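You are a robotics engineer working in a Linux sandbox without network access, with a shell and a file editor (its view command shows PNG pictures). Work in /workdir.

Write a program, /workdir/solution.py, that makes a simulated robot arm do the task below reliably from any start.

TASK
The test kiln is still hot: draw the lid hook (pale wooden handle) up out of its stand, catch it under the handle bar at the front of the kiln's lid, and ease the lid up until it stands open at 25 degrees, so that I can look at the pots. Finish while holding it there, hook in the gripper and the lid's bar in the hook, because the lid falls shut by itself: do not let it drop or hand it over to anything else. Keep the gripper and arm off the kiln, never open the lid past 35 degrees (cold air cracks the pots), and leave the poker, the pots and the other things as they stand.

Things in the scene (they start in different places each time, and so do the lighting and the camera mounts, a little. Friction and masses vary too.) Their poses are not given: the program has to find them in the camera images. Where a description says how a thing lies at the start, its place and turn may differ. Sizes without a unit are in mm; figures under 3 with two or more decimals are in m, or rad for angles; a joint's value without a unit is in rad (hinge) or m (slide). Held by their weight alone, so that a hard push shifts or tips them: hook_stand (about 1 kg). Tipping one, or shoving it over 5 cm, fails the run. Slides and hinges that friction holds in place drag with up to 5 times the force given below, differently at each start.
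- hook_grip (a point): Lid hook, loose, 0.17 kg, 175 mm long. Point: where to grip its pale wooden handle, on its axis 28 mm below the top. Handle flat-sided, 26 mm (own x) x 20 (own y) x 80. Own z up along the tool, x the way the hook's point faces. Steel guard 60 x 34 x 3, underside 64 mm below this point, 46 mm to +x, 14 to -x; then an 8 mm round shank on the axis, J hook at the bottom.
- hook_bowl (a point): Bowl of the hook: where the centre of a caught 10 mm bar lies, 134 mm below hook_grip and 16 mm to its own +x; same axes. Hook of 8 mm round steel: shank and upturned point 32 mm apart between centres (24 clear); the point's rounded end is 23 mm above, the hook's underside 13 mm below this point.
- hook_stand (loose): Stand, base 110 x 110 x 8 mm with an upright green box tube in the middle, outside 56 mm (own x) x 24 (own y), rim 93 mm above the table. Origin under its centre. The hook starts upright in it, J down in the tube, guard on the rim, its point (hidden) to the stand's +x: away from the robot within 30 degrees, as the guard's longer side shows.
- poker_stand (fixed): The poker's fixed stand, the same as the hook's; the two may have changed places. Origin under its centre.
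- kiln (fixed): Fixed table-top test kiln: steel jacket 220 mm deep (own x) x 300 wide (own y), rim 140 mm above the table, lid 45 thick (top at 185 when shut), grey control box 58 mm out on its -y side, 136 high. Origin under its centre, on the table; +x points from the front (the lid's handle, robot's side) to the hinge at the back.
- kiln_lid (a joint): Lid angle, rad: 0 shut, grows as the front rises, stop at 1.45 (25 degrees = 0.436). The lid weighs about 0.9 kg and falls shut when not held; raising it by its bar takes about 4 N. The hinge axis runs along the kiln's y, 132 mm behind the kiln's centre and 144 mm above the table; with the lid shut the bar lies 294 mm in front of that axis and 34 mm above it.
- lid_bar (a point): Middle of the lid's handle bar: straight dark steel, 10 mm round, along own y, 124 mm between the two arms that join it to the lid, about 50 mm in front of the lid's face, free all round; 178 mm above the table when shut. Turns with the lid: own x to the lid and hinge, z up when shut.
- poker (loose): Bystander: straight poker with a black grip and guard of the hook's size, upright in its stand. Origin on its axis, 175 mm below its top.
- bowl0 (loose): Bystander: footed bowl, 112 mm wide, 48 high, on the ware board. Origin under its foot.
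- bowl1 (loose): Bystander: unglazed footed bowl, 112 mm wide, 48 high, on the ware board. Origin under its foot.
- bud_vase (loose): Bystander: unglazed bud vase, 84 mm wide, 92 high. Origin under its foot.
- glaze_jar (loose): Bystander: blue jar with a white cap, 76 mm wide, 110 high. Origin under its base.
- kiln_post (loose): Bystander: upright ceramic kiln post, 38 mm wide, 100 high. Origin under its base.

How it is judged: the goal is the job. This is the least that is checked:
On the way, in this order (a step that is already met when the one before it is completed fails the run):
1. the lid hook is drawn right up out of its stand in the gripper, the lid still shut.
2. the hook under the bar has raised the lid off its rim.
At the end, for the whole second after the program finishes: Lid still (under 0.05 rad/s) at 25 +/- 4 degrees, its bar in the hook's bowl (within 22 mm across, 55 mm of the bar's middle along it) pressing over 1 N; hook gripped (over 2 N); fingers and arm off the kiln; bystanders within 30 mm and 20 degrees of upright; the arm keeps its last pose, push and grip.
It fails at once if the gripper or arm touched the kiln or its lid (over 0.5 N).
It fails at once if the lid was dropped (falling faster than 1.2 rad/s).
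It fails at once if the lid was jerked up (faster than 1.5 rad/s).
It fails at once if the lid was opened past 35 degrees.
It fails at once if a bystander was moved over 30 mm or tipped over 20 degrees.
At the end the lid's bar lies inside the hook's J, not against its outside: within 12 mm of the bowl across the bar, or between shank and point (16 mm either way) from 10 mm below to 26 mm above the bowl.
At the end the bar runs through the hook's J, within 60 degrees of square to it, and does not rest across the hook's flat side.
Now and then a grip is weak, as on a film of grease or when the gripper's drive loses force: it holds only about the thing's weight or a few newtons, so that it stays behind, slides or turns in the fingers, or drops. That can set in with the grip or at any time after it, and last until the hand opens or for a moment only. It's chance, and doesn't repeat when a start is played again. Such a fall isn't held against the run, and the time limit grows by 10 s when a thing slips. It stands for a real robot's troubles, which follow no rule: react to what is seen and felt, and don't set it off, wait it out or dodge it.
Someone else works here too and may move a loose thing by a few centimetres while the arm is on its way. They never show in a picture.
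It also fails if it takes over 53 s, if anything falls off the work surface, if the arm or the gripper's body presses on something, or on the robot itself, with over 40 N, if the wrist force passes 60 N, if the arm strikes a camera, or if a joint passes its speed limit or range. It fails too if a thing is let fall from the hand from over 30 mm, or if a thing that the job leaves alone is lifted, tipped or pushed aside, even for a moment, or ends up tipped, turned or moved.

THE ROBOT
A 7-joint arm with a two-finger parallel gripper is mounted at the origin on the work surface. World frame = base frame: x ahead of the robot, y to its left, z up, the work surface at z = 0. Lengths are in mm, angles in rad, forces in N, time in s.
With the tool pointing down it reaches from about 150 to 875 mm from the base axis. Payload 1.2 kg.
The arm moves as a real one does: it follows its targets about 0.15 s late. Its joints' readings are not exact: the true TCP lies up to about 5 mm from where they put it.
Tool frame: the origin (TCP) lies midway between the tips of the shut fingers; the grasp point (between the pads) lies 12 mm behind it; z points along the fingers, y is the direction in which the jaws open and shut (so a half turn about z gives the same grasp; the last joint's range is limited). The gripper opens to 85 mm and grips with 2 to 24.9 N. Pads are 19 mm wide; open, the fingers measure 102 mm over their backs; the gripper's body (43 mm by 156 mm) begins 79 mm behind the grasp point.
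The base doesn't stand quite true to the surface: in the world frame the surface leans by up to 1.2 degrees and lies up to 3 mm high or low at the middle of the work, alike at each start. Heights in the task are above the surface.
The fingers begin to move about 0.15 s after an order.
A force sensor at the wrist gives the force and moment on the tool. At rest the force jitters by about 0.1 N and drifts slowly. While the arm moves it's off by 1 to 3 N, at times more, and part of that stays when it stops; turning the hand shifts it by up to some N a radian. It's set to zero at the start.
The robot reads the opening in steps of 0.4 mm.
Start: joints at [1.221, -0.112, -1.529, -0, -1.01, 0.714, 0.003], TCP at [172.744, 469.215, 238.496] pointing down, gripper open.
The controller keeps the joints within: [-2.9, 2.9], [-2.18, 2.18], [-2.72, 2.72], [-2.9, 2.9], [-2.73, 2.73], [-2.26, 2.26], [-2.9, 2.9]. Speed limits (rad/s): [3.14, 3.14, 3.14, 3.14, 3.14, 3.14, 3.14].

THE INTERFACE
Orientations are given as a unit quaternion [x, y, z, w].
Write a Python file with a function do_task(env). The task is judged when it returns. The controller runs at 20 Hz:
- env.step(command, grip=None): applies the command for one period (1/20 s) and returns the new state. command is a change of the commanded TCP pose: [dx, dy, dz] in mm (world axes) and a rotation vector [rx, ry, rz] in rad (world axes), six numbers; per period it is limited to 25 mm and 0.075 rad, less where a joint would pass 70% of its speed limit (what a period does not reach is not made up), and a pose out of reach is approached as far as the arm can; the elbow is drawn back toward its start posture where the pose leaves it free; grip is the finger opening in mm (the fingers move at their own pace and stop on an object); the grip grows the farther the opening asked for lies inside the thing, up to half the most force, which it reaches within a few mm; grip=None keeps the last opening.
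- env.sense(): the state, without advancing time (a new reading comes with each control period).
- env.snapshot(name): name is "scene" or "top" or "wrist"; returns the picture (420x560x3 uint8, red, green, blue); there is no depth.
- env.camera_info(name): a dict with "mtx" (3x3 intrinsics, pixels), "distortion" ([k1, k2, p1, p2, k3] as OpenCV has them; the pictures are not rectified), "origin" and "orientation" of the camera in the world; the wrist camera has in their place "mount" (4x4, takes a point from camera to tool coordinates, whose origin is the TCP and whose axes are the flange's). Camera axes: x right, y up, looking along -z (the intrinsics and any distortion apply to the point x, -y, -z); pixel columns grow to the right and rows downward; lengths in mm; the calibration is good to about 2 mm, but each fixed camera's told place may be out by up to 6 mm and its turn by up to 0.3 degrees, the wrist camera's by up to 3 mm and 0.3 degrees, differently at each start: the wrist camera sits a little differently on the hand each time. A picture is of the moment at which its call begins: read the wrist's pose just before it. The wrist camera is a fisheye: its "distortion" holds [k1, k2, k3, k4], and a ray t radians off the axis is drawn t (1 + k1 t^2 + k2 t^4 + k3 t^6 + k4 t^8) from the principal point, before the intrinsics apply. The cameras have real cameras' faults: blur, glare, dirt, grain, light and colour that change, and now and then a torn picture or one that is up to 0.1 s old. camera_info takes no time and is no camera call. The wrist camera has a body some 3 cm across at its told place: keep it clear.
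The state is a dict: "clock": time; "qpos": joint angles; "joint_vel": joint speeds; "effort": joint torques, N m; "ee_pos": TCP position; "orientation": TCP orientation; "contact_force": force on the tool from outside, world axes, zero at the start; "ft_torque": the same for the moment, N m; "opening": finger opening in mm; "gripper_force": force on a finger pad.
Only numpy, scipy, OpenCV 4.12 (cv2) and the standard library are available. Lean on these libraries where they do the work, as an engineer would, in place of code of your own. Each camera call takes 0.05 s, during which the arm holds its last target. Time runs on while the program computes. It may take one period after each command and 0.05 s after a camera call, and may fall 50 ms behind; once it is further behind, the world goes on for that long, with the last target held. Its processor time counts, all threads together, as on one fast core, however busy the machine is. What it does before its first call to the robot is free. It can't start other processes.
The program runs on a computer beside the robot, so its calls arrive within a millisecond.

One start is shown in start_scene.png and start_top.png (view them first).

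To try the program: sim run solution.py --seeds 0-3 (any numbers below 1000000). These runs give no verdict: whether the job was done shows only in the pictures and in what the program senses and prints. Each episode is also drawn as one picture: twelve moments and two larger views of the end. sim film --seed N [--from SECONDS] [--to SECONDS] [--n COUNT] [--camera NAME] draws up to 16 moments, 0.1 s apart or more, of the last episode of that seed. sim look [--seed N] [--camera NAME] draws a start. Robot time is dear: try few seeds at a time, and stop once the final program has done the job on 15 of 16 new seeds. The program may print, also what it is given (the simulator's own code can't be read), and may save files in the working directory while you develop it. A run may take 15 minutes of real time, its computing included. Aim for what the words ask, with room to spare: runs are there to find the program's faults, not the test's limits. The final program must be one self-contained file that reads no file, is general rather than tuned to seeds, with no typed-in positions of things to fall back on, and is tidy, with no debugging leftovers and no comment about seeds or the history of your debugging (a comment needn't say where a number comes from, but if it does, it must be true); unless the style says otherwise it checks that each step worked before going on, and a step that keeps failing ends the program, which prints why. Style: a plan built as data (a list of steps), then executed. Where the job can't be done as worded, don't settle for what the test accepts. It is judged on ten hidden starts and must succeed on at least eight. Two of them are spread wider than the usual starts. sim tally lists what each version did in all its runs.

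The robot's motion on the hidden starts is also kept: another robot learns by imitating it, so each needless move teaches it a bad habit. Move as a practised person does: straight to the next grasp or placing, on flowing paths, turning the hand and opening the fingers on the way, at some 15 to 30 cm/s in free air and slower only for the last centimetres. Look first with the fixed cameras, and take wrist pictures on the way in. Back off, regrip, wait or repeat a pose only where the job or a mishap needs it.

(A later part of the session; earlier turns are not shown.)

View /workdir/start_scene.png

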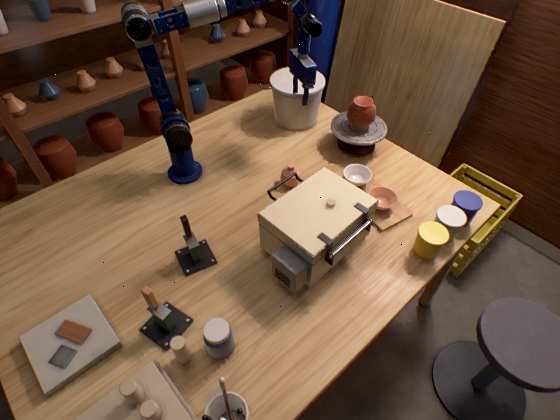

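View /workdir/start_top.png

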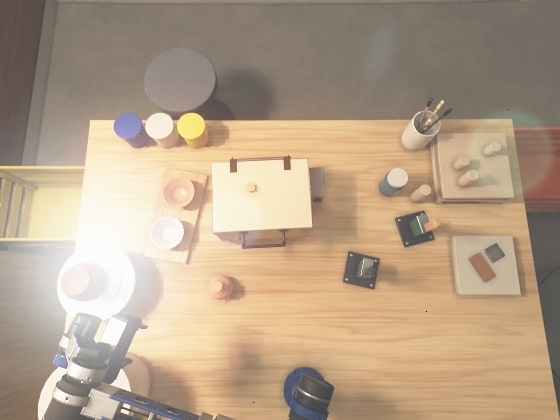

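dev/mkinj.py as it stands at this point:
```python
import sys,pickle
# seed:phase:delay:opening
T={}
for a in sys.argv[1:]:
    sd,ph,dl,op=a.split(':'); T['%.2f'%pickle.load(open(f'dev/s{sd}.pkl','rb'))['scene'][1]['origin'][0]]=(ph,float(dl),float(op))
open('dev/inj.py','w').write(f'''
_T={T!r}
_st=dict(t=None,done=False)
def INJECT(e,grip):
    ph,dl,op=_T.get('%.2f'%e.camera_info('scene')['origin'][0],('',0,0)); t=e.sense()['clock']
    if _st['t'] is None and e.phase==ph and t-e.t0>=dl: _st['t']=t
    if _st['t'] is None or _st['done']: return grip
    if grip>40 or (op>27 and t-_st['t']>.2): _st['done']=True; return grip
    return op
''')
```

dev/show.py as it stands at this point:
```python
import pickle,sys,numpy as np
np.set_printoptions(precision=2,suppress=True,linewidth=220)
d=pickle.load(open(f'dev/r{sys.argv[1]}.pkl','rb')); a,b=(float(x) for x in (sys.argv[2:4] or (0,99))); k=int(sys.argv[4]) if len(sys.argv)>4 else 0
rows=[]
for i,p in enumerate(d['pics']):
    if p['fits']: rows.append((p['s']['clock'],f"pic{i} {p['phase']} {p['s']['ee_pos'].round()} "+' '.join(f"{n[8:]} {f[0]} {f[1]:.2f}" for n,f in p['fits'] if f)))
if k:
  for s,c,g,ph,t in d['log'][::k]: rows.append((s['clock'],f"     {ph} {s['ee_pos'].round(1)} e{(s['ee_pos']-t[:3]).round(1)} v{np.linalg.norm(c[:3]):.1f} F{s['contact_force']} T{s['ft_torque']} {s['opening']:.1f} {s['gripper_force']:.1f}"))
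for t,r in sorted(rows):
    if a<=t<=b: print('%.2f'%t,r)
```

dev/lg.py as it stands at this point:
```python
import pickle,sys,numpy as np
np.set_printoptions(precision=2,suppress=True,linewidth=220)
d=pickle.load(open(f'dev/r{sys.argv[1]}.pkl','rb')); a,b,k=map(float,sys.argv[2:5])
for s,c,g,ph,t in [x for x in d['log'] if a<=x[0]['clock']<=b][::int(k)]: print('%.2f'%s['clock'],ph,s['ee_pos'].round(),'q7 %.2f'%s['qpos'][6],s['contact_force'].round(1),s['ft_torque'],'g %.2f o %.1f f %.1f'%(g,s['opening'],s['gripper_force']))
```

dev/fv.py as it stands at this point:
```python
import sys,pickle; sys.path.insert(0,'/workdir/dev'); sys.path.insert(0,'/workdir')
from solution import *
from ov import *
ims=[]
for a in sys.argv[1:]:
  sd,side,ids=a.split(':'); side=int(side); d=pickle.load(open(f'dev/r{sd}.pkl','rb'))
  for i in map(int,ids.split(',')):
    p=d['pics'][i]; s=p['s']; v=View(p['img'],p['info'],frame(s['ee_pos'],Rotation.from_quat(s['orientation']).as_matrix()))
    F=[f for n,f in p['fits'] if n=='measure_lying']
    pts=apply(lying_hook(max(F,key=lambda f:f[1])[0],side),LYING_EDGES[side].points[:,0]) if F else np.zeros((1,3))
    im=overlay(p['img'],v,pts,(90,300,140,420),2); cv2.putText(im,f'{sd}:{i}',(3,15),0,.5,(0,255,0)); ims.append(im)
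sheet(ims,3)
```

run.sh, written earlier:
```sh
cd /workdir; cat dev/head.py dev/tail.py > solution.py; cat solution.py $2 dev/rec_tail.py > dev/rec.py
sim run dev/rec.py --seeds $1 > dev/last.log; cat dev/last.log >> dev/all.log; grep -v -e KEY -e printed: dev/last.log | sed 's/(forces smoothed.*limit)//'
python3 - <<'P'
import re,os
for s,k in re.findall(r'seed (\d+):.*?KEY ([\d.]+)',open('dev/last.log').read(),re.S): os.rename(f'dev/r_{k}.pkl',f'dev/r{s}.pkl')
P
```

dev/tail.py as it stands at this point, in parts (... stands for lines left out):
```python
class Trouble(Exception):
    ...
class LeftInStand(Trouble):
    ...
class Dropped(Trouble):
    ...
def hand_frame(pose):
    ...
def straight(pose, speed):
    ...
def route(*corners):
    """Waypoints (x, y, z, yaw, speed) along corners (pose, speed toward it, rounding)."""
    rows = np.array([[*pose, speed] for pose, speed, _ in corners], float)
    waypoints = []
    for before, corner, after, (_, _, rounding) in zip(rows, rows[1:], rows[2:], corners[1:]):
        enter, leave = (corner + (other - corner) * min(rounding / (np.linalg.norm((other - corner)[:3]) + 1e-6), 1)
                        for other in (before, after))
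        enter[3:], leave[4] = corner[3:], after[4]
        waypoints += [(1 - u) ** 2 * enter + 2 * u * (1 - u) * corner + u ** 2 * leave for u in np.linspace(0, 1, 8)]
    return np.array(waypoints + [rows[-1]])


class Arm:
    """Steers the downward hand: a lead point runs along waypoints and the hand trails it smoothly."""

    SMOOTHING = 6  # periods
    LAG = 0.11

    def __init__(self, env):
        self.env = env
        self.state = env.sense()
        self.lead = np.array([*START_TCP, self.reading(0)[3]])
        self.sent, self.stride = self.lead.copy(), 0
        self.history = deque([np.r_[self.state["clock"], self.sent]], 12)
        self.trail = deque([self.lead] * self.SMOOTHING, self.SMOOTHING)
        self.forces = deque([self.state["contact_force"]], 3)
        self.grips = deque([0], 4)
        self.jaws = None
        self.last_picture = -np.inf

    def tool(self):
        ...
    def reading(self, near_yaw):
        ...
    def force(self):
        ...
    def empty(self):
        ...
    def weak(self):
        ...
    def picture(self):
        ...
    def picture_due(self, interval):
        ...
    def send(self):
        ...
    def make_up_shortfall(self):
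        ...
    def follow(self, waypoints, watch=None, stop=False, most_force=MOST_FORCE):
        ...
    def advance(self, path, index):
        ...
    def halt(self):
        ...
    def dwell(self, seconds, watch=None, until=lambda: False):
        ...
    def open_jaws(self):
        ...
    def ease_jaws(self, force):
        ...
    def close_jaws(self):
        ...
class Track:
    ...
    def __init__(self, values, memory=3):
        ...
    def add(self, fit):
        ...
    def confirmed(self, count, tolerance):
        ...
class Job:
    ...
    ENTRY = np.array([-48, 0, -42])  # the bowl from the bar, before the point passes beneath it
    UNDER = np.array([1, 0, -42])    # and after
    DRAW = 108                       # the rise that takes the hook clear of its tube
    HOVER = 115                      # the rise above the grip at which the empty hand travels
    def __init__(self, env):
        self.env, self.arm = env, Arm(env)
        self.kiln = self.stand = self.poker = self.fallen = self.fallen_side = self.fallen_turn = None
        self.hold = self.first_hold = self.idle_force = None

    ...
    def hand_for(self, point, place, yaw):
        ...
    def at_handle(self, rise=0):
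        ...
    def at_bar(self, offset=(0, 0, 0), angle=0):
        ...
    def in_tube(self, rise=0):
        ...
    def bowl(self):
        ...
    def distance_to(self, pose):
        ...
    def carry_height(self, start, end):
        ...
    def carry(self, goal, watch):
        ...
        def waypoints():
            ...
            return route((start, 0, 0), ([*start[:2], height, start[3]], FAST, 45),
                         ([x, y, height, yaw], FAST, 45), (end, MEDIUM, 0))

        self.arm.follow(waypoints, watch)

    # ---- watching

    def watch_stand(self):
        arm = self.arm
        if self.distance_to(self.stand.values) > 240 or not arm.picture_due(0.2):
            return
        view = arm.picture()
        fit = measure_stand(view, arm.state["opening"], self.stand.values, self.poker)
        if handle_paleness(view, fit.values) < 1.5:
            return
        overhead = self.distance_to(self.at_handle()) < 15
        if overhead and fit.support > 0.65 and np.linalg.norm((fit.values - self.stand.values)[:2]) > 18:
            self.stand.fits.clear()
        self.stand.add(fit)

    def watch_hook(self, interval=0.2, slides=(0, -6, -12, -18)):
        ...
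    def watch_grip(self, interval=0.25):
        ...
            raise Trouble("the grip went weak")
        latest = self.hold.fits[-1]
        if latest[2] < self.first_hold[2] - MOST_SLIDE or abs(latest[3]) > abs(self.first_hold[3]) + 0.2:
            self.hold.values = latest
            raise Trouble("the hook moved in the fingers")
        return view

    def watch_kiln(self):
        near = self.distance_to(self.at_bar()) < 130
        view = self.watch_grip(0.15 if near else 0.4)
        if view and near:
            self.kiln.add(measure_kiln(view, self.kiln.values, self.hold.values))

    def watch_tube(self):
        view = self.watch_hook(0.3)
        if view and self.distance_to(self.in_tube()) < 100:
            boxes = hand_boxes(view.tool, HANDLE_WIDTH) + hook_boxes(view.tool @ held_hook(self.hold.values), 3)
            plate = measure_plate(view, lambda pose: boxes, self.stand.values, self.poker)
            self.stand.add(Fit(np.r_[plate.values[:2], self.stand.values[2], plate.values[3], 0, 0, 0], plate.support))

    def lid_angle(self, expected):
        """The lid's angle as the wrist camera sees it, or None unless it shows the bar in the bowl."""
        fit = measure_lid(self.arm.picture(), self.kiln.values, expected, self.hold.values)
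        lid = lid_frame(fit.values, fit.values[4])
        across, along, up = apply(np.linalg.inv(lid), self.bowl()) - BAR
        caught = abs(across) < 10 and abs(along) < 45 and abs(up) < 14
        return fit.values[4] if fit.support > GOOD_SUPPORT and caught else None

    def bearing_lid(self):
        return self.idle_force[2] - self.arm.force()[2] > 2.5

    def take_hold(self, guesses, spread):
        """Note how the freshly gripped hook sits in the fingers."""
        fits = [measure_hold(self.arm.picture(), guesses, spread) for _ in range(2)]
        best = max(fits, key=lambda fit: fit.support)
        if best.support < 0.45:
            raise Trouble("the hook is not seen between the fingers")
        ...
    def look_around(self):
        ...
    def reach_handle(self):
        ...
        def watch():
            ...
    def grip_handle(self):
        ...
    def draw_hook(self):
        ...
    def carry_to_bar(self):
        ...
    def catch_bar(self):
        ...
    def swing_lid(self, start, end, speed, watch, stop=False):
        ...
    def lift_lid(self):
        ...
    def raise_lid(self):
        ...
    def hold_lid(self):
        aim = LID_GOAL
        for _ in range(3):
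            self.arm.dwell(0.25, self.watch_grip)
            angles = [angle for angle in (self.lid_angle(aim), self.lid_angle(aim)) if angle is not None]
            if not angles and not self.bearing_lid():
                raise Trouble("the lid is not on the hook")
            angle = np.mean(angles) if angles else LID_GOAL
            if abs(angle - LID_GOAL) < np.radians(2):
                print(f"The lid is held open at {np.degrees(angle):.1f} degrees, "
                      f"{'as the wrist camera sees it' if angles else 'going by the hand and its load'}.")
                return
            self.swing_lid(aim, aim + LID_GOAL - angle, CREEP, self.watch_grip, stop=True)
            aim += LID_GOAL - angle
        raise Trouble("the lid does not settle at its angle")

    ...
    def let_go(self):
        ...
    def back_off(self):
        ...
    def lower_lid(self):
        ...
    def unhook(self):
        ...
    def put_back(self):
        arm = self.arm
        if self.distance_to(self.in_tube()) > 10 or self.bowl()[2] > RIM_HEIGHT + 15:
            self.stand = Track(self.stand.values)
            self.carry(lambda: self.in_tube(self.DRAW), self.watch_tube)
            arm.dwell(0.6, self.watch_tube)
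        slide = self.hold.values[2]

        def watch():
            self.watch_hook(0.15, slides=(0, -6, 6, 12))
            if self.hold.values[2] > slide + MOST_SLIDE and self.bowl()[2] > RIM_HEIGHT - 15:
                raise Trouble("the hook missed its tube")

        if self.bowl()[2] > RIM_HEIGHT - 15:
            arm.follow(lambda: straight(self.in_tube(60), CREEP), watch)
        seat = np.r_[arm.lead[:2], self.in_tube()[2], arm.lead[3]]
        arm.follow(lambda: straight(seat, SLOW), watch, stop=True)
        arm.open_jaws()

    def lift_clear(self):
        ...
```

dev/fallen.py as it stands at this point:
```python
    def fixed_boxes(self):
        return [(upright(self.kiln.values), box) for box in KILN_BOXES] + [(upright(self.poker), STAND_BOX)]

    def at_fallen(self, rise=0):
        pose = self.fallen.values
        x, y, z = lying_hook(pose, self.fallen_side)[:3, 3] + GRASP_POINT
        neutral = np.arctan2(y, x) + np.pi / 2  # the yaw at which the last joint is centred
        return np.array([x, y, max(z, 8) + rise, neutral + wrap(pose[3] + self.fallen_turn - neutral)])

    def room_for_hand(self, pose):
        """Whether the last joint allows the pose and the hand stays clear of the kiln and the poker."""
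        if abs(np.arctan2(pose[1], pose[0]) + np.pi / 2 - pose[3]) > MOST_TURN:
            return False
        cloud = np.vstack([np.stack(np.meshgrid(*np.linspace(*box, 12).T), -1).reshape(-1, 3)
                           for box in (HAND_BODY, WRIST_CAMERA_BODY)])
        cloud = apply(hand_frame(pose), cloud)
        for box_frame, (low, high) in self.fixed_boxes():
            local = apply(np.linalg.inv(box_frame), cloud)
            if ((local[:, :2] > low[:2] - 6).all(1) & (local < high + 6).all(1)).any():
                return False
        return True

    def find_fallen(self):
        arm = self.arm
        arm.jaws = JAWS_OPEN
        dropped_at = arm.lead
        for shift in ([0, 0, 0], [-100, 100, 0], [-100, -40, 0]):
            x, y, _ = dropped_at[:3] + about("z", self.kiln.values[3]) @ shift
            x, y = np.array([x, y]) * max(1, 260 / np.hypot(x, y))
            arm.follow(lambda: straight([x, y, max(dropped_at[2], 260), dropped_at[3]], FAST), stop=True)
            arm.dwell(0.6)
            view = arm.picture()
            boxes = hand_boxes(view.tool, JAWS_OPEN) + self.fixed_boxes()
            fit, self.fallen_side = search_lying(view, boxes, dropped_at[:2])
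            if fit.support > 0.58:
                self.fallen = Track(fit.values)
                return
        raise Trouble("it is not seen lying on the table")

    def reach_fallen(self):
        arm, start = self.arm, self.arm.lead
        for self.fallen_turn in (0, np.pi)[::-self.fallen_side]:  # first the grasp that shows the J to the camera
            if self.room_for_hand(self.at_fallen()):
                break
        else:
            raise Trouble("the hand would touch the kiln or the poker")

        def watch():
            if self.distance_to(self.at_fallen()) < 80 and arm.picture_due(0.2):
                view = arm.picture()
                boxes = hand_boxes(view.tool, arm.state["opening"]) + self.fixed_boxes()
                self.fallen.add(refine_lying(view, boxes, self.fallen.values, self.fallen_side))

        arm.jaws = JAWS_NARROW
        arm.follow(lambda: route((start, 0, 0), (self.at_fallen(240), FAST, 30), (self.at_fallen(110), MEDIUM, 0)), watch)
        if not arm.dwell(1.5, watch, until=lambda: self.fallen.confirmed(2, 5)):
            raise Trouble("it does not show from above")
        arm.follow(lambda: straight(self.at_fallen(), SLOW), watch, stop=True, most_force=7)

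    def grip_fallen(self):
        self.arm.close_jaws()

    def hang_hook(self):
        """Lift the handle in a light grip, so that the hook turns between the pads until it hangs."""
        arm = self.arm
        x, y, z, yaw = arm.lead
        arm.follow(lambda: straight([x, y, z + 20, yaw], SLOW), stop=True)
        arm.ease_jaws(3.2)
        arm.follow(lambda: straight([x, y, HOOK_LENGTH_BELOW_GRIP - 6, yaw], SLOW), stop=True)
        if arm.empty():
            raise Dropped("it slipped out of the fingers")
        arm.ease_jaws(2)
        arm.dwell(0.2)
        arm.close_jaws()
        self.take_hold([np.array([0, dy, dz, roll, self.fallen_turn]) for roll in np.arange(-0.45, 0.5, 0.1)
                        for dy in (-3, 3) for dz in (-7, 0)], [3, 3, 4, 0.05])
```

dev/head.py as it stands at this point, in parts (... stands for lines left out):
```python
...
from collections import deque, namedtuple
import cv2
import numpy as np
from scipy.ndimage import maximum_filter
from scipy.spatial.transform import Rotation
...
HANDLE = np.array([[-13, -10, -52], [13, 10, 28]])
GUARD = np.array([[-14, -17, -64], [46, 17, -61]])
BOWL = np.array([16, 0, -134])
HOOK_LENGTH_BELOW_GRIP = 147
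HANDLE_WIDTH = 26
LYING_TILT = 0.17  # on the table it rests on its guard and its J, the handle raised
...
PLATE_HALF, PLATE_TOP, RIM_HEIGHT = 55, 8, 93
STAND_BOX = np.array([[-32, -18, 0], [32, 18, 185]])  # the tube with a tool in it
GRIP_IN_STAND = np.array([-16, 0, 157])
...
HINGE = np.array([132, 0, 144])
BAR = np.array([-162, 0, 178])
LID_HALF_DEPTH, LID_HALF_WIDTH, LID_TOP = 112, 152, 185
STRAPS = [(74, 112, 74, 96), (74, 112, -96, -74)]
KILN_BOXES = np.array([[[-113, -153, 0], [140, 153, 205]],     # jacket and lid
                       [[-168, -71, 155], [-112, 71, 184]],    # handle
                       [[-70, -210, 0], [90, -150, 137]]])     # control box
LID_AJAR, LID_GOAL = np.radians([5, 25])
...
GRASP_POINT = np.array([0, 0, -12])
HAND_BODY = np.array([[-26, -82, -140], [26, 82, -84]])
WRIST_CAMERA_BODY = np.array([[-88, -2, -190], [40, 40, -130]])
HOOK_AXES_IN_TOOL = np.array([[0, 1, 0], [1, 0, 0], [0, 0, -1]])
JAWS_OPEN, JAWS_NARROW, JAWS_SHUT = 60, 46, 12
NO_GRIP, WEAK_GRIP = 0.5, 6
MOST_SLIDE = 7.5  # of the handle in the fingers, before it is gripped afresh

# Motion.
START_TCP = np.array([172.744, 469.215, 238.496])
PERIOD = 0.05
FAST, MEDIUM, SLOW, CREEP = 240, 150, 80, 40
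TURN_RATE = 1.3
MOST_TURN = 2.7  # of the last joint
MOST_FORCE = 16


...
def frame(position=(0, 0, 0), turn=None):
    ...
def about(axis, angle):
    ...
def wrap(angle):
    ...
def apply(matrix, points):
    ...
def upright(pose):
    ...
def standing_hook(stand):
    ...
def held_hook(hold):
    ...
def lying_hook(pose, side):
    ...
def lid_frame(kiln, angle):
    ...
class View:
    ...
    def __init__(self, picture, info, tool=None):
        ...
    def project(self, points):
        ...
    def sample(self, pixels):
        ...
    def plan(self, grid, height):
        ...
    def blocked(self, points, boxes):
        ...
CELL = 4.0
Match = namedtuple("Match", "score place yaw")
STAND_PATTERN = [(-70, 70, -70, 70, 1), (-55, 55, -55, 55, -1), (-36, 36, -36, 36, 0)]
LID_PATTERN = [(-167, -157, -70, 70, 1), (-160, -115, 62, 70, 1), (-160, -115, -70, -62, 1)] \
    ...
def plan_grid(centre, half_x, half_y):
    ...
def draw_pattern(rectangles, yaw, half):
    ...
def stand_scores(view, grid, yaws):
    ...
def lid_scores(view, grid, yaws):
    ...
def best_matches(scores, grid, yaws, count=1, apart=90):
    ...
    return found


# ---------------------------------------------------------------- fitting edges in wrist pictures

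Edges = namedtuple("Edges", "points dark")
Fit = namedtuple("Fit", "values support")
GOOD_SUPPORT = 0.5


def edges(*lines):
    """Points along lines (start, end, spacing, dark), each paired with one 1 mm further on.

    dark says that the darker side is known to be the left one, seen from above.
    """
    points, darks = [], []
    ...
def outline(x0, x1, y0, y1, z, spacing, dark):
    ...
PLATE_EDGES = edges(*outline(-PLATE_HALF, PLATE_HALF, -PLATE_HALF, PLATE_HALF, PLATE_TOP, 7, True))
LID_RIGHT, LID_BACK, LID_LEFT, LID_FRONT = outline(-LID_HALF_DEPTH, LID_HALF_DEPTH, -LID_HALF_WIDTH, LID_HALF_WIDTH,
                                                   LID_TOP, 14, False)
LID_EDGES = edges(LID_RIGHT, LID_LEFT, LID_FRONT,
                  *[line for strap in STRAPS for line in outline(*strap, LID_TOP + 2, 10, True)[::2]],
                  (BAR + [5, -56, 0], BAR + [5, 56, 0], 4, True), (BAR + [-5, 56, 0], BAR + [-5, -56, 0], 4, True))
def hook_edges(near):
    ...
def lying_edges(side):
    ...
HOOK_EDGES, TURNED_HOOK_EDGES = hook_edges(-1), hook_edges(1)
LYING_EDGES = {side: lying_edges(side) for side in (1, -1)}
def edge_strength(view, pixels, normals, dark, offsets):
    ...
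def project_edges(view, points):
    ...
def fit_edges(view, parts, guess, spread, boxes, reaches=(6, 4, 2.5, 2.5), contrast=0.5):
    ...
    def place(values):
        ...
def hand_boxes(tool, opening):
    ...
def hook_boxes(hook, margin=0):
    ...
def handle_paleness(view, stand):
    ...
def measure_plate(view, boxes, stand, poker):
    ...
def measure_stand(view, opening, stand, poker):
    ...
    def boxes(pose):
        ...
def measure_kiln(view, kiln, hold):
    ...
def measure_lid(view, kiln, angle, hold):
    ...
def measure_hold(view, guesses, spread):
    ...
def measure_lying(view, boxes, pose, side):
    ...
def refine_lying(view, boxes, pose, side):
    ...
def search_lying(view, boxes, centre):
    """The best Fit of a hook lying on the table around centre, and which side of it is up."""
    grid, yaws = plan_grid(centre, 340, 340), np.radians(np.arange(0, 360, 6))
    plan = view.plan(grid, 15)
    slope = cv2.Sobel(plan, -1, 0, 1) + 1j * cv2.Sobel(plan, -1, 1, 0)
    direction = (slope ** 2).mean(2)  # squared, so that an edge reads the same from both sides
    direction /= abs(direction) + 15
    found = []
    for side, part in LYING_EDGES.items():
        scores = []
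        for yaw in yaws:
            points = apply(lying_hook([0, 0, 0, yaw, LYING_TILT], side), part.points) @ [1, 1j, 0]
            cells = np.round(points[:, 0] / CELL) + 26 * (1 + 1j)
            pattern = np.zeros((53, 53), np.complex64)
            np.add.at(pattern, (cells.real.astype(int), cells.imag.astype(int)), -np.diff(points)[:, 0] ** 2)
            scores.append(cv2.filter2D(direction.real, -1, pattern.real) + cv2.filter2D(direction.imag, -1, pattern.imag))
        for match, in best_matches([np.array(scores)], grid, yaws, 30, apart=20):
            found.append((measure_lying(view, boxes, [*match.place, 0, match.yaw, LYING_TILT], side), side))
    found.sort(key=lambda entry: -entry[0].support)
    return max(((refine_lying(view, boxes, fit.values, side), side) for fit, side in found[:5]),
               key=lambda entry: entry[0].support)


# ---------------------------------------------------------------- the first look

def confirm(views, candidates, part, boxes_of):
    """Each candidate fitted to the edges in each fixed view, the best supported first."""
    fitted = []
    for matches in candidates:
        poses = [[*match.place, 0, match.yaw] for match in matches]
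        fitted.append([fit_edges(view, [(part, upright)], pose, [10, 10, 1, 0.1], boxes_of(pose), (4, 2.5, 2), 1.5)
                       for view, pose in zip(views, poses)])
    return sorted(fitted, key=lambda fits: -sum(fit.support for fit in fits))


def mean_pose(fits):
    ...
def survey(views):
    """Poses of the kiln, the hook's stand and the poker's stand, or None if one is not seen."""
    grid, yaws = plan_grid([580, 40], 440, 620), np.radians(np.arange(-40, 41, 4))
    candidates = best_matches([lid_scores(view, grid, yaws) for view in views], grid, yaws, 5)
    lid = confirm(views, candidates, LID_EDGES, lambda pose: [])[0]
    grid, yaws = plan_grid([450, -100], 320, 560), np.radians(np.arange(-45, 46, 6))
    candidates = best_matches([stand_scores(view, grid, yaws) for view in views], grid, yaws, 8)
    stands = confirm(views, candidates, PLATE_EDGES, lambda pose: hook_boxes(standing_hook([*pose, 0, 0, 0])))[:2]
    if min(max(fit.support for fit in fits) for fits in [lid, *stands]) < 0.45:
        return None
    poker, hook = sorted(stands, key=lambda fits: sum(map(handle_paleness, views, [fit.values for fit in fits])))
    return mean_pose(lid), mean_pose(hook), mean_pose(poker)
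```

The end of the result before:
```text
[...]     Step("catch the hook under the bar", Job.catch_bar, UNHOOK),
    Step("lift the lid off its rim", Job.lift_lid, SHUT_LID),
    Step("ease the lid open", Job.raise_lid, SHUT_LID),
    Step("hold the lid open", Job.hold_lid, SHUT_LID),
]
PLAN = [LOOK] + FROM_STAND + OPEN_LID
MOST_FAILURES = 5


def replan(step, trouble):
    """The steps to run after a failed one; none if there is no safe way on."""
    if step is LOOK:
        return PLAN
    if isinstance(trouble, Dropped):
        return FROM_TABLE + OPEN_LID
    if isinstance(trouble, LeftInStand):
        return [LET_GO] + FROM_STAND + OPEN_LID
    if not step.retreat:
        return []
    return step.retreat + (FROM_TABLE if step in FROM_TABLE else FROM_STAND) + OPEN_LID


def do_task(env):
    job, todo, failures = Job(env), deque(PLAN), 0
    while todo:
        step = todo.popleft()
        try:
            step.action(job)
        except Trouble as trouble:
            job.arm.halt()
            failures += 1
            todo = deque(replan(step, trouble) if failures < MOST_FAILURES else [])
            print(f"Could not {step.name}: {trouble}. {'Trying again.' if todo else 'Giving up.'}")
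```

```bash
cd /workdir; python3 - <<'E'
def rep(a,b):
    global s
    assert a in s,a
    s=s.replace(a,b)
s=open('dev/tail.py').read()
a=s.index('    waypoints = []\n'); b=s.index('        enter[3:], leave[4]')
s=s[:a]+'''    room = np.linalg.norm(np.diff(rows[:, :3], axis=0), axis=1) + 1e-6
    shares = np.r_[1, np.full(len(room) - 2, 0.5), 1]  # of each leg, that one corner may round off
    waypoints = []
    for i, (_, _, rounding) in enumerate(corners[1:-1]):
        before, corner, after = rows[i:i + 3]
        enter = corner + (before - corner) * min(rounding / room[i], shares[i])
        leave = corner + (after - corner) * min(rounding / room[i + 1], shares[i + 1])
'''+s[b:]
s=s.replace("room = np.linalg.norm(np.diff","legs = np.linalg.norm(np.diff").replace("len(room)","len(legs)").replace("room[i","legs[i")
rep('''        if self.distance_to(self.in_tube()) > 10 or self.bowl()[2] > RIM_HEIGHT + 15:
            self.stand = Track(self.stand.values)
            self.carry(lambda: self.in_tube(self.DRAW), self.watch_tube)
            arm.dwell(0.6, self.watch_tube)
''','''        if self.bowl()[2] > RIM_HEIGHT + 15:
            self.stand = Track(self.stand.values)
            if self.distance_to(self.in_tube()) > 25:
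                self.carry(lambda: self.in_tube(self.DRAW), self.watch_tube)
            arm.follow(lambda: straight(self.in_tube(self.DRAW), SLOW), self.watch_tube, stop=True)
''')
a=s.index('    def lid_angle'); b=s.index('    def bearing_lid')
s=s[:a]+'''    def lid_angle(self, expected):
        """The lid's angle from two wrist pictures, or None if they don't show it. The bar must be in the J."""
        fits = [measure_lid(self.arm.picture(), self.kiln.values, expected, self.hold.values) for _ in range(2)]
        seen = [fit.values for fit in fits if fit.support > GOOD_SUPPORT]
        if not seen:
            return None
        offsets = [apply(np.linalg.inv(lid_frame(values, values[4])), self.bowl()) - BAR for values in seen]
        if not any((abs(offset) < [11, 45, 18]).all() for offset in offsets):
            raise Trouble("the bar is not in the hook's bowl")
        return np.mean(seen, 0)[4]

'''+s[b:]
a=s.index('            angles = [angle for angle in'); b=s.index('            self.swing_lid(aim, aim')
s=s[:a]+'''            angle = self.lid_angle(aim)
            if angle is None:
                if not self.bearing_lid():
                    raise Trouble("the lid is not on the hook")
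                print("The lid is held open, going by the hand's pose and load; the camera does not confirm it.")
                return
            if abs(angle - LID_GOAL) < np.radians(2):
                print(f"The lid is held open at {np.degrees(angle):.1f} degrees.")
                return
'''+s[b:]
rep('''        self.grips = deque''','''        self.grips = deque''')
rep("    LAG = 0.11\n","    LAG = 0.11     # of the readings behind what was sent\n")
rep("        self.kiln = self.stand = self.poker = self.fallen = self.fallen_side = self.fallen_turn = None\n        self.hold = self.first_hold = self.idle_force = None\n",
'''        self.kiln = self.stand = self.poker = None
        self.hold = self.first_hold = None  # how the hook sits in the fingers, now and when gripped
        self.idle_force = None              # the wrist force before the lid is taken up
        self.fallen = self.fallen_side = self.fallen_turn = None
''')
rep('''    def watch_stand(self):
''','''    def watch_stand(self):
        """Refine the stand's pose once it is near; a clear jump seen from above means it was moved."""
''')
rep('''    def watch_kiln(self):
''','''    def watch_kiln(self):
        """Watch the grip, and refine the kiln's pose once its bar is near."""
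''')
rep('''    def watch_tube(self):
''','''    def watch_tube(self):
        """Watch the hook, and refine the empty stand's pose once it is near."""
''')
rep("handle_paleness(view, fit.values) < 1.5","handle_paleness(view, fit.values) < LEAST_PALENESS")
open('dev/tail.py','w').write(s)
s=open('dev/fallen.py').read()
rep('''        arm.follow(lambda: route((start, 0, 0), (self.at_fallen(240), FAST, 30), (self.at_fallen(110), MEDIUM, 0)), watch)''','''        arm.follow(lambda: route((start, 0, 0), (self.at_fallen(240), FAST, 30), (self.at_fallen(110), MEDIUM, 0)),
                   watch)''')
rep('''        for self.fallen_turn in (0, np.pi)[::-self.fallen_side]:  # first the grasp that shows the J to the camera
            if self''','''        for turn in (0, np.pi)[::-self.fallen_side]:  # first the grasp that shows the J to the camera
            self.fallen_turn = turn
            if self''')
rep("    def fixed_boxes(self):","    # ---- picking up a hook that fell\n\n    def fixed_boxes(self):")
open('dev/fallen.py','w').write(s)
s=open('dev/head.py').read()
rep('''            scores.append(cv2.filter2D(direction.real, -1, pattern.real) + cv2.filter2D(direction.imag, -1, pattern.imag))''','''            scores.append(cv2.filter2D(direction.real, -1, pattern.real)
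                          + cv2.filter2D(direction.imag, -1, pattern.imag))''')
rep("plan_grid([580, 40], 440, 620)","plan_grid(*KILN_SEARCH_AREA)"); rep("plan_grid([450, -100], 320, 560)","plan_grid(*STAND_SEARCH_AREA)")
rep("def confirm(views","# Centre and half sizes of the parts of the table that are searched.\nKILN_SEARCH_AREA = ([580, 40], 440, 620)\nSTAND_SEARCH_AREA = ([450, -100], 320, 560)\n\n\ndef confirm(views")
rep("GOOD_SUPPORT = 0.5\n","GOOD_SUPPORT = 0.5\nLEAST_PALENESS = 1.5\n")
rep("START_TCP = np.array([172.744, 469.215, 238.496])\n","START_TCP = np.array([172.744, 469.215, 238.496])  # the controller's target at the start\n")
open('dev/head.py','w').write(s)
E
sed -i 's/_n\[/_cnt[/g; s/_n=\[/_cnt=[/' dev/inj2.py
python3 dev/mkinj.py 26:catch_bar:0.1:25.945 27:catch_bar:0.1:25.96; cat dev/inj.py >> dev/inj2.py; cat >> dev/inj2.py <<'E'
_w=Arm.weak
Arm.weak=lambda s: _w(s) and not (_st['t'] is not None and not _st['done'])
E
bash dev/run.sh 24-27 dev/inj2.py | grep -v drawn
```

```text
seed 24: ran (14.43 s, 0.58 s of it while the program computed)
  peaks : {'wrist_N': 6.51, 'joint_speed': 0.28}
    The lid is held open at 24.4 degrees.
    stand - survey: [(3.4, [-31, 24]), (3.6, [-31, 23]), (3.8, [-32, 21]), (4.0, [-43, 11]), (4.2, [-33, 20]), (4.4, [-33, 20]), (4.6, [-33, 20]), (4.8, [-33, 20]), (5.0, [-33, 20]), (5.2, [-33, 21]), (5.4, [-33, 20])]
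    reach_handle@0.0 grip_handle@5.4 draw_hook@6.0 carry_to_bar@6.9 catch_bar@8.9 lift_lid@10.0 raise_lid@10.8 hold_lid@12.4
    end t=12.9 F [-0.2 -0.2 -5.2] grip 25.9 12.5 hold [ 3.05 -0.41 -1.8  -0.02  0.  ] first [ 3.14 -0.42 -1.32 -0.    0.  ]
seed 25: ran (16.05 s, 0.55 s of it while the program computed)
  peaks : {'wrist_N': 6.51, 'joint_speed': 0.37}
    The lid is held open at 23.5 degrees.
    stand - survey: [(3.7, [33, -35]), (4.0, [35, -36]), (4.2, [36, -37]), (4.3, [36, -39]), (4.5, [35, -39]), (4.8, [35, -41]), (5.0, [34, -43]), (5.2, [35, -42]), (5.3, [34, -43]), (5.5, [35, -43]), (5.8, [34, -39])]
    reach_handle@0.0 grip_handle@5.8 draw_hook@6.4 carry_to_bar@7.3 catch_bar@10.6 lift_lid@11.8 raise_lid@12.6 hold_lid@14.2
    end t=14.6 F [-2.7  0.8 -4.1] grip 25.9 12.6 hold [ 1.89  0.1  -1.65 -0.01  0.  ] first [ 1.86  0.13 -1.7   0.01  0.  ]
seed 26: ran (25.72 s, 0.57 s of it while the program computed)
  peaks : {'wrist_N': 6.09, 'joint_speed': 0.28}
    Could not ease the lid open: the hook moved in the fingers. Trying again.
    The lid is held open at 24.6 degrees.
    stand - survey: []
    reach_handle@0.0 grip_handle@4.7 draw_hook@5.3 carry_to_bar@6.2 catch_bar@7.9 lift_lid@9.1 raise_lid@10.0 lower_lid@10.1 unhook@10.5 put_back@11.6 reach_handle@16.4 grip_handle@17.1 draw_hook@17.7 carry_to_bar@18.6 catch_bar@20.3 lift_lid@21.4 raise_lid@22.2 hold_lid@23.8
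    end t=24.2 F [-1.3 -0.  -5.2] grip 25.9 12.4 hold [ 1.68 -0.61  0.19  0.    0.  ] first [ 1.71 -0.6   0.53  0.01  0.  ]
seed 27: ran (23.36 s, 1.16 s of it while the program computed)
  peaks : {'wrist_N': 35.04, 'joint_speed': 0.41}
    Could not lift the lid off its rim: the hook moved in the fingers. Trying again.
    Could not put the hook back for a fresh grip: the hook slipped out of the fingers. Trying again.
    Could not reach for the fallen hook: the hand met something. Trying again.
    Could not back off: the hand met something. Giving up.
    stand - survey: []
    reach_handle@0.0 grip_handle@5.6 draw_hook@6.1 carry_to_bar@7.0 catch_bar@10.3 lift_lid@11.5 lower_lid@12.3 unhook@12.5 put_back@13.6 find_fallen@16.7 reach_fallen@17.7 back_off@21.8
    end t=21.9 F [-7.   5.5 24.3] grip 46.1 12.2 hold [-1.360e+00  2.800e-01 -2.947e+01  1.000e-02 -0.000e+00] first [-1.3   0.29 -1.61  0.   -0.  ]
4 run
```

```bash
cd /workdir; python3 dev/show.py 27 11.3 22 | cut -c1-130;  python3 dev/lg.py 27 11.4 14 4; python3 dev/lg.py 27 15.8 17 2; python3 dev/lg.py 27 20.8 22 1; python3 dev/show.py 26 9 12 | cut -c1-130; python3 dev/show.py 25 10 15 | cut -c1-150; python3 dev/fv.py 27:1:-22,-19,-14,-10,-6,-3
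```

View /workdir/dev/z.png

```text
11.36 pic42 catch_bar [450. 220. 272.] hold [-1.41  0.29 -2.88 -0.03 -0.  ] 0.60 kiln [624.15 199.94  -0.84  -0.1 ] 0.95
11.51 pic43 lift_lid [451. 221. 284.] hold [-1.41  0.29 -2.64 -0.03  0.  ] 0.65
11.66 pic44 lift_lid [451. 221. 292.] hold [-1.39  0.29 -3.   -0.03 -0.  ] 0.62
11.81 pic45 lift_lid [450. 221. 298.] hold [-1.4   0.29 -2.49 -0.02 -0.  ] 0.71
11.96 pic46 lift_lid [450. 221. 303.] hold [-1.4   0.28 -4.53 -0.03 -0.  ] 0.63
12.11 pic47 lift_lid [450. 221. 308.] hold [-1.37  0.27 -5.15 -0.06 -0.  ] 0.63
12.26 pic48 lift_lid [451. 221. 314.] hold [ -1.35   0.25 -10.77  -0.06  -0.  ] 0.54
12.46 pic49 lower_lid [451. 222. 318.] hold [ -1.34   0.27 -13.3   -0.06  -0.  ] 0.58
12.66 pic50 unhook [452. 224. 315.] hold [ -1.35   0.27 -13.83  -0.06  -0.  ] 0.63
12.86 pic51 unhook [449. 226. 300.] hold [ -1.39   0.3  -21.06  -0.02  -0.  ] 0.67
13.06 pic52 unhook [449. 229. 284.] hold [ -1.39   0.29 -20.27  -0.01  -0.  ] 0.73
13.26 pic53 unhook [443. 226. 272.] hold [ -1.38   0.28 -19.86  -0.01  -0.  ] 0.74
13.46 pic54 unhook [428. 225. 272.] hold [ -1.38   0.28 -20.04  -0.01  -0.  ] 0.70
13.76 pic55 put_back [404. 226. 279.] hold [ -1.37   0.29 -20.39  -0.01  -0.  ] 0.78
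14.06 pic56 put_back [400. 223. 325.] hold [ -1.37   0.3  -21.12  -0.01  -0.  ] 0.76
14.36 pic57 put_back [407. 180. 368.] hold [ -1.39   0.3  -19.57   0.03  -0.  ] 0.77
14.66 pic58 put_back [416. 110. 376.] hold [ -1.35   0.29 -21.34   0.    -0.  ] 0.69
14.96 pic59 put_back [424.  38. 376.] hold [ -1.38   0.28 -24.52  -0.03  -0.  ] 0.58
15.26 pic60 put_back [431. -34. 374.] hold [ -1.38   0.28 -26.23  -0.01  -0.  ] 0.67
15.56 pic61 put_back [ 439. -105.  374.] hold [ -1.37   0.29 -27.15   0.01  -0.  ] 0.68
15.86 pic62 put_back [ 448. -176.  374.] hold [ -1.38   0.28 -28.97   0.01  -0.  ] 0.69
16.16 pic63 put_back [ 457. -247.  374.] hold [ -1.36   0.3  -29.47   0.03  -0.  ] 0.68
16.46 pic64 put_back [ 465. -310.  360.] hold [ -1.35   0.26 -34.46  -0.03  -0.  ] 0.53
17.66 pic65 find_fallen [ 466. -333.  303.] lying [ 613.65 -197.29    0.      2.51    0.17] 0.00 lying [ 597.65 -181.29    0.     
19.61 pic66 reach_fallen [ 629. -434.  265.] lying [ 758.96 -480.54    0.22    1.48    0.15] 0.44 lying [ 759.62 -485.76    0.24  
19.81 pic67 reach_fallen [ 654. -451.  260.] lying [ 761.5  -486.21    0.22    1.6     0.15] 0.51 lying [ 761.01 -490.02    0.25  
20.01 pic68 reach_fallen [ 679. -469.  251.] lying [ 759.67 -486.33    0.22    1.61    0.15] 0.43 lying [ 760.6  -489.87    0.24  
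20.21 pic69 reach_fallen [ 696. -484.  228.] lying [ 760.55 -485.27    0.19    1.61    0.15] 0.43 lying [ 761.25 -491.49    0.25  
20.41 pic70 reach_fallen [ 703. -488.  203.] lying [ 760.46 -484.9     0.2     1.62    0.15] 0.45 lying [ 760.99 -488.08    0.25  
20.61 pic71 reach_fallen [ 702. -488.  169.] lying [ 760.86 -485.23    0.22    1.63    0.15] 0.39 lying [ 761.91 -489.6     0.24  
20.81 pic72 reach_fallen [ 702. -488.  141.] lying [ 760.81 -485.36    0.2     1.62    0.15] 0.37 lying [ 760.65 -490.95    0.26  
21.01 pic73 reach_fallen [ 702. -488.  121.] lying [ 759.88 -485.31    0.17    1.62    0.15] 0.39 lying [ 761.   -490.23    0.23  
21.21 pic74 reach_fallen [ 702. -488.  108.] lying [ 759.27 -485.5     0.25    1.61    0.15] 0.32 lying [ 760.8  -489.9     0.3   
21.41 pic75 reach_fallen [ 702. -488.   95.] lying [ 757.98 -485.48    0.24    1.63    0.15] 0.30 lying [ 759.67 -490.43    0.24  
21.61 pic76 reach_fallen [ 702. -487.   77.] lying [ 760.06 -485.5     0.19    1.62    0.15] 0.32 lying [ 761.97 -490.08    0.16  
11.46 catch_bar [451. 221. 280.] q7 2.13 [-1.4  0.8 -2.4] [0.02 0.03 0.01] g 25.96 o 25.9 f 1.4
11.76 lift_lid [451. 221. 296.] q7 2.13 [-1.7  0.6 -1.6] [0.03 0.07 0.01] g 25.96 o 25.9 f 1.4
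12.06 lift_lid [450. 221. 307.] q7 2.13 [-1.2  1.1 -3.8] [0.   0.05 0.01] g 25.96 o 25.9 f 1.6
12.36 lower_lid [451. 221. 317.] q7 2.13 [-1.2  0.4 -6.6] [-0.01  0.08  0.01] g 25.96 o 25.9 f 3.1
12.61 unhook [451. 223. 317.] q7 2.14 [-1.8  0.  -2.1] [-0.06  0.15  0.01] g 25.96 o 25.9 f 3.1
12.86 unhook [449. 226. 300.] q7 2.14 [-2.   0.1 -0.6] [-0.01  0.12  0.01] g 25.96 o 25.9 f 1.5
13.16 unhook [445. 227. 276.] q7 2.14 [-1.1 -0.5 -1.6] [-0.01  0.07  0.01] g 25.96 o 25.9 f 1.4
13.41 unhook [432. 224. 271.] q7 2.16 [-1.5  0.  -2.2] [0.02 0.07 0.01] g 25.96 o 25.9 f 1.7
13.66 put_back [413. 226. 275.] q7 2.18 [-0.6  1.5 -1.5] [0.06 0.03 0.02] g 25.96 o 25.9 f 1.4
13.91 put_back [400. 225. 292.] q7 2.18 [-2.2  0.  -2.8] [0.01 0.07 0.02] g 25.96 o 25.9 f 1.4
15.81 put_back [ 445. -160.  374.] q7 1.48 [-2.3  0.1 -1.7] [0.1  0.09 0.01] g 25.96 o 25.9 f 2.7
15.96 put_back [ 450. -204.  374.] q7 1.42 [-2.9  0.3 -2.3] [-0.17  0.01  0.01] g 25.96 o 25.9 f 1.7
16.06 put_back [ 450. -220.  374.] q7 1.40 [-4.3  0.7 -0.5] [-0.01  0.31  0.01] g 25.96 o 25.9 f 2.7
16.16 put_back [ 457. -247.  374.] q7 1.35 [-0.9 -1.  -3. ] [-0.02 -0.01  0.04] g 25.96 o 25.9 f 1.2
16.31 put_back [ 457. -283.  372.] q7 1.32 [-2.5 -0.6 -1.9] [-0.04  0.12  0.01] g 25.96 o 25.9 f 2.0
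16.41 put_back [ 462. -300.  365.] q7 1.29 [-1.5  2.8 -0.3] [0.08 0.05 0.02] g 25.96 o 25.9 f 2.9
16.56 put_back [ 464. -324.  350.] q7 1.26 [-1.5 -0.4 -0. ] [-0.    0.05  0.02] g 25.96 o 25.9 f 0.0
16.66 put_back [ 464. -332.  338.] q7 1.26 [-1.9 -0.6  1.6] [-0.03  0.08  0.  ] g 25.96 o 25.9 f 0.0
16.76 find_fallen [ 466. -332.  320.] q7 1.26 [-2.9  1.8 -0. ] [-0.03  0.1   0.02] g 60.00 o 25.9 f 0.0
16.86 find_fallen [ 467. -331.  309.] q7 1.25 [-1.3  0.9 -1.2] [0.03 0.06 0.02] g 60.00 o 25.9 f 0.0
16.96 find_fallen [ 468. -331.  305.] q7 1.25 [-2.2  0.6 -0.1] [0.02 0.07 0.01] g 60.00 o 33.8 f 0.0
20.81 reach_fallen [ 702. -488.  141.] q7 -0.64 [-0.1 -1.7 -0. ] [-0.03  0.02  0.01] g 46.00 o 46.1 f 0.0
20.91 reach_fallen [ 702. -487.  129.] q7 -0.64 [-0.9 -0.6 -0.7] [-0.01  0.03  0.  ] g 46.00 o 46.1 f 0.0
20.96 reach_fallen [ 702. -487.  125.] q7 -0.64 [-1.8 -0.5  0.3] [-0.03  0.03  0.  ] g 46.00 o 46.1 f 0.0
21.01 reach_fallen [ 702. -488.  121.] q7 -0.64 [-0.9 -1.6  0.2] [-0.03  0.01  0.  ] g 46.00 o 46.1 f 0.0
21.11 reach_fallen [ 702. -487.  114.] q7 -0.64 [-1.  -0.4 -0.4] [-0.02  0.03  0.  ] g 46.00 o 46.1 f 0.0
21.16 reach_fallen [ 702. -488.  111.] q7 -0.64 [-1.1 -1.   0.1] [-0.03  0.04  0.01] g 46.00 o 46.1 f 0.0
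21.21 reach_fallen [ 702. -488.  108.] q7 -0.64 [-1.1 -0.4  0.2] [-0.03  0.02  0.  ] g 46.00 o 46.1 f 0.0
21.31 reach_fallen [ 702. -488.  101.] q7 -0.64 [-2.  -0.9 -0. ] [-0.01  0.03  0.  ] g 46.00 o 46.1 f 0.0
21.36 reach_fallen [ 702. -488.   98.] q7 -0.64 [-1.4 -1.1  0.7] [-0.02  0.04  0.  ] g 46.00 o 46.1 f 0.0
21.41 reach_fallen [ 702. -488.   95.] q7 -0.64 [-1.1 -0.7  0. ] [-0.01  0.03  0.01] g 46.00 o 46.1 f 0.0
21.51 reach_fallen [ 702. -488.   86.] q7 -0.64 [-0.6 -0.3  0.2] [-0.01  0.03  0.  ] g 46.00 o 46.1 f 0.0
21.56 reach_fallen [ 702. -487.   82.] q7 -0.64 [-0.4 -0.4  0.3] [-0.01  0.03  0.  ] g 46.00 o 46.1 f 0.0
21.61 reach_fallen [ 702. -487.   77.] q7 -0.64 [-1.8 -0.6  0.6] [-0.02  0.03  0.  ] g 46.00 o 46.1 f 0.0
21.71 reach_fallen [ 702. -488.   68.] q7 -0.64 [-1.7  0.7  4.2] [0.08 0.12 0.  ] g 46.00 o 46.1 f 0.4
21.76 reach_fallen [ 703. -488.   68.] q7 -0.63 [-3.1  2.  12.7] [ 0.08  0.42 -0.02] g 46.00 o 46.1 f 6.3
21.81 reach_fallen [ 703. -488.   68.] q7 -0.63 [-4.9  4.2 18.3] [ 0.32  0.75 -0.07] g 46.00 o 46.1 f 9.1
21.86 back_off [ 703. -488.   68.] q7 -0.63 [-7.   5.5 24.3] [ 0.44  1.19 -0.13] g 60.00 o 46.1 f 12.2
9.12 pic40 catch_bar [437. 129. 280.] hold [ 1.49 -0.16 -6.33  0.01  0.  ] 0.66 kiln [612.63 150.71   1.84   0.11] 0.89
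9.27 pic41 lift_lid [437. 129. 292.] hold [ 1.49 -0.16 -6.28  0.01  0.  ] 0.59
9.42 pic42 lift_lid [436. 129. 301.] hold [ 1.49 -0.16 -6.22  0.01  0.  ] 0.61
9.57 pic43 lift_lid [435. 129. 307.] hold [ 1.48 -0.16 -7.48  0.02  0.  ] 0.65
9.72 pic44 lift_lid [435. 129. 312.] hold [ 1.5  -0.18 -9.8   0.01  0.  ] 0.60
9.87 pic45 lift_lid [436. 130. 318.] hold [ 1.53 -0.17 -6.25 -0.02  0.  ] 0.52
10.12 pic46 raise_lid [438. 130. 330.] hold [  1.5   -0.17 -11.94   0.01   0.  ] 0.53
10.32 pic47 lower_lid [439. 130. 335.] hold [  1.5   -0.15 -12.13   0.01   0.  ] 0.50
10.52 pic48 unhook [438. 130. 329.] hold [  1.5   -0.15 -12.28   0.01   0.  ] 0.50
10.72 pic49 unhook [436. 130. 314.] hold [  1.5   -0.16 -12.52   0.01   0.  ] 0.49
10.92 pic50 unhook [436. 131. 301.] hold [  1.5   -0.17 -11.76   0.01   0.  ] 0.53
11.12 pic51 unhook [435. 130. 284.] hold [  1.5   -0.17 -11.63   0.01   0.  ] 0.52
11.32 pic52 unhook [428. 129. 273.] hold [  1.49  -0.18 -11.54   0.01   0.  ] 0.57
11.52 pic53 unhook [413. 128. 271.] hold [  1.48  -0.19 -11.5    0.01   0.  ] 0.61
11.82 pic54 put_back [391. 125. 275.] hold [  1.5   -0.18 -12.26   0.02   0.  ] 0.48
10.00 pic32 carry_to_bar [369.  60. 358.] hold [ 1.83  0.15 -1.62 -0.01  0.  ] 0.79 kiln [588.71 148.5    0.29  -0.07] 0.73
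10.15 pic33 carry_to_bar [364.  98. 356.] hold [ 1.83  0.14 -1.49 -0.01  0.  ] 0.75 kiln [588.61 148.36   0.29  -0.07] 0.00
10.30 pic34 carry_to_bar [363. 132. 351.] hold [ 1.84  0.15 -2.1  -0.01  0.  ] 0.73 kiln [588.61 148.36   0.29  -0.07] 0.00
10.45 pic35 carry_to_bar [362. 155. 336.] hold [ 1.85  0.13 -1.66 -0.01  0.  ] 0.75 kiln [593.31 148.29   2.4   -0.08] 0.96
10.60 pic36 carry_to_bar [362. 164. 312.] hold [ 1.84  0.13 -1.91 -0.01  0.  ] 0.72 kiln [593.09 148.58   2.74  -0.08] 0.91
10.75 pic37 catch_bar [361. 166. 289.] hold [ 1.85  0.14 -2.12 -0.01  0.  ] 0.75 kiln [593.03 148.67   2.38  -0.08] 0.77
10.90 pic38 catch_bar [365. 166. 272.] hold [ 1.85  0.14 -2.19 -0.01  0.  ] 0.79 kiln [593.18 148.89   2.36  -0.07] 0.80
11.05 pic39 catch_bar [372. 166. 264.] hold [ 1.92  0.13 -2.21 -0.01  0.  ] 0.77 kiln [593.11 148.93   2.72  -0.07] 0.89
11.20 pic40 catch_bar [382. 164. 257.] hold [ 1.89  0.13 -2.35 -0.01  0.  ] 0.78 kiln [593.2  148.84   2.19  -0.07] 0.90
11.35 pic41 catch_bar [394. 164. 258.] hold [ 1.85  0.13 -2.05 -0.01  0.  ] 0.76 kiln [593.44 148.96   2.38  -0.07] 0.93
11.50 pic42 catch_bar [405. 163. 260.] hold [ 1.82  0.14 -2.26 -0.01  0.  ] 0.70 kiln [593.18 148.84   2.38  -0.07] 0.00
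11.65 pic43 catch_bar [414. 161. 266.] hold [ 1.85  0.14 -2.23 -0.    0.  ] 0.72 kiln [593.18 148.84   2.38  -0.07] 0.00
11.80 pic44 lift_lid [416. 162. 278.] hold [ 1.83  0.14 -1.93 -0.01  0.  ] 0.80
11.95 pic45 lift_lid [416. 162. 290.] hold [ 1.84  0.14 -2.21 -0.01  0.  ] 0.80
12.10 pic46 lift_lid [416. 162. 298.] hold [ 1.82  0.14 -1.75 -0.01  0.  ] 0.73
12.25 pic47 lift_lid [415. 162. 305.] hold [ 1.83  0.14 -1.81 -0.    0.  ] 0.80
12.40 pic48 lift_lid [414. 162. 308.] hold [ 1.84  0.13 -2.02 -0.    0.  ] 0.78
12.55 pic49 lift_lid [415. 162. 315.] hold [ 1.83  0.14 -1.72 -0.    0.  ] 0.75
12.80 pic50 raise_lid [417. 162. 327.] hold [ 1.83  0.13 -2.06 -0.01  0.  ] 0.77
13.05 pic51 raise_lid [421. 163. 344.] hold [ 1.8   0.16 -1.9  -0.01  0.  ] 0.78
13.30 pic52 raise_lid [428. 162. 364.] hold [ 1.79  0.16 -2.27 -0.01  0.  ] 0.77
13.55 pic53 raise_lid [436. 162. 383.] hold [ 1.79  0.15 -1.93 -0.    0.  ] 0.73
13.80 pic54 raise_lid [444. 161. 401.] hold [ 1.85  0.12 -1.92 -0.01  0.  ] 0.54
14.05 pic55 raise_lid [453. 160. 417.] hold [ 1.89  0.1  -1.65 -0.    0.  ] 0.59
14.30 pic56 hold_lid [456. 160. 423.] hold [ 1.91  0.1  -1.42 -0.01  0.  ] 0.78
14.45 pic57 hold_lid [456. 160. 423.] lid [593.   148.48   2.4   -0.08   0.41] 0.96
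14.50 pic58 hold_lid [456. 160. 423.] lid [592.6  148.46   2.41  -0.08   0.41] 0.96
```

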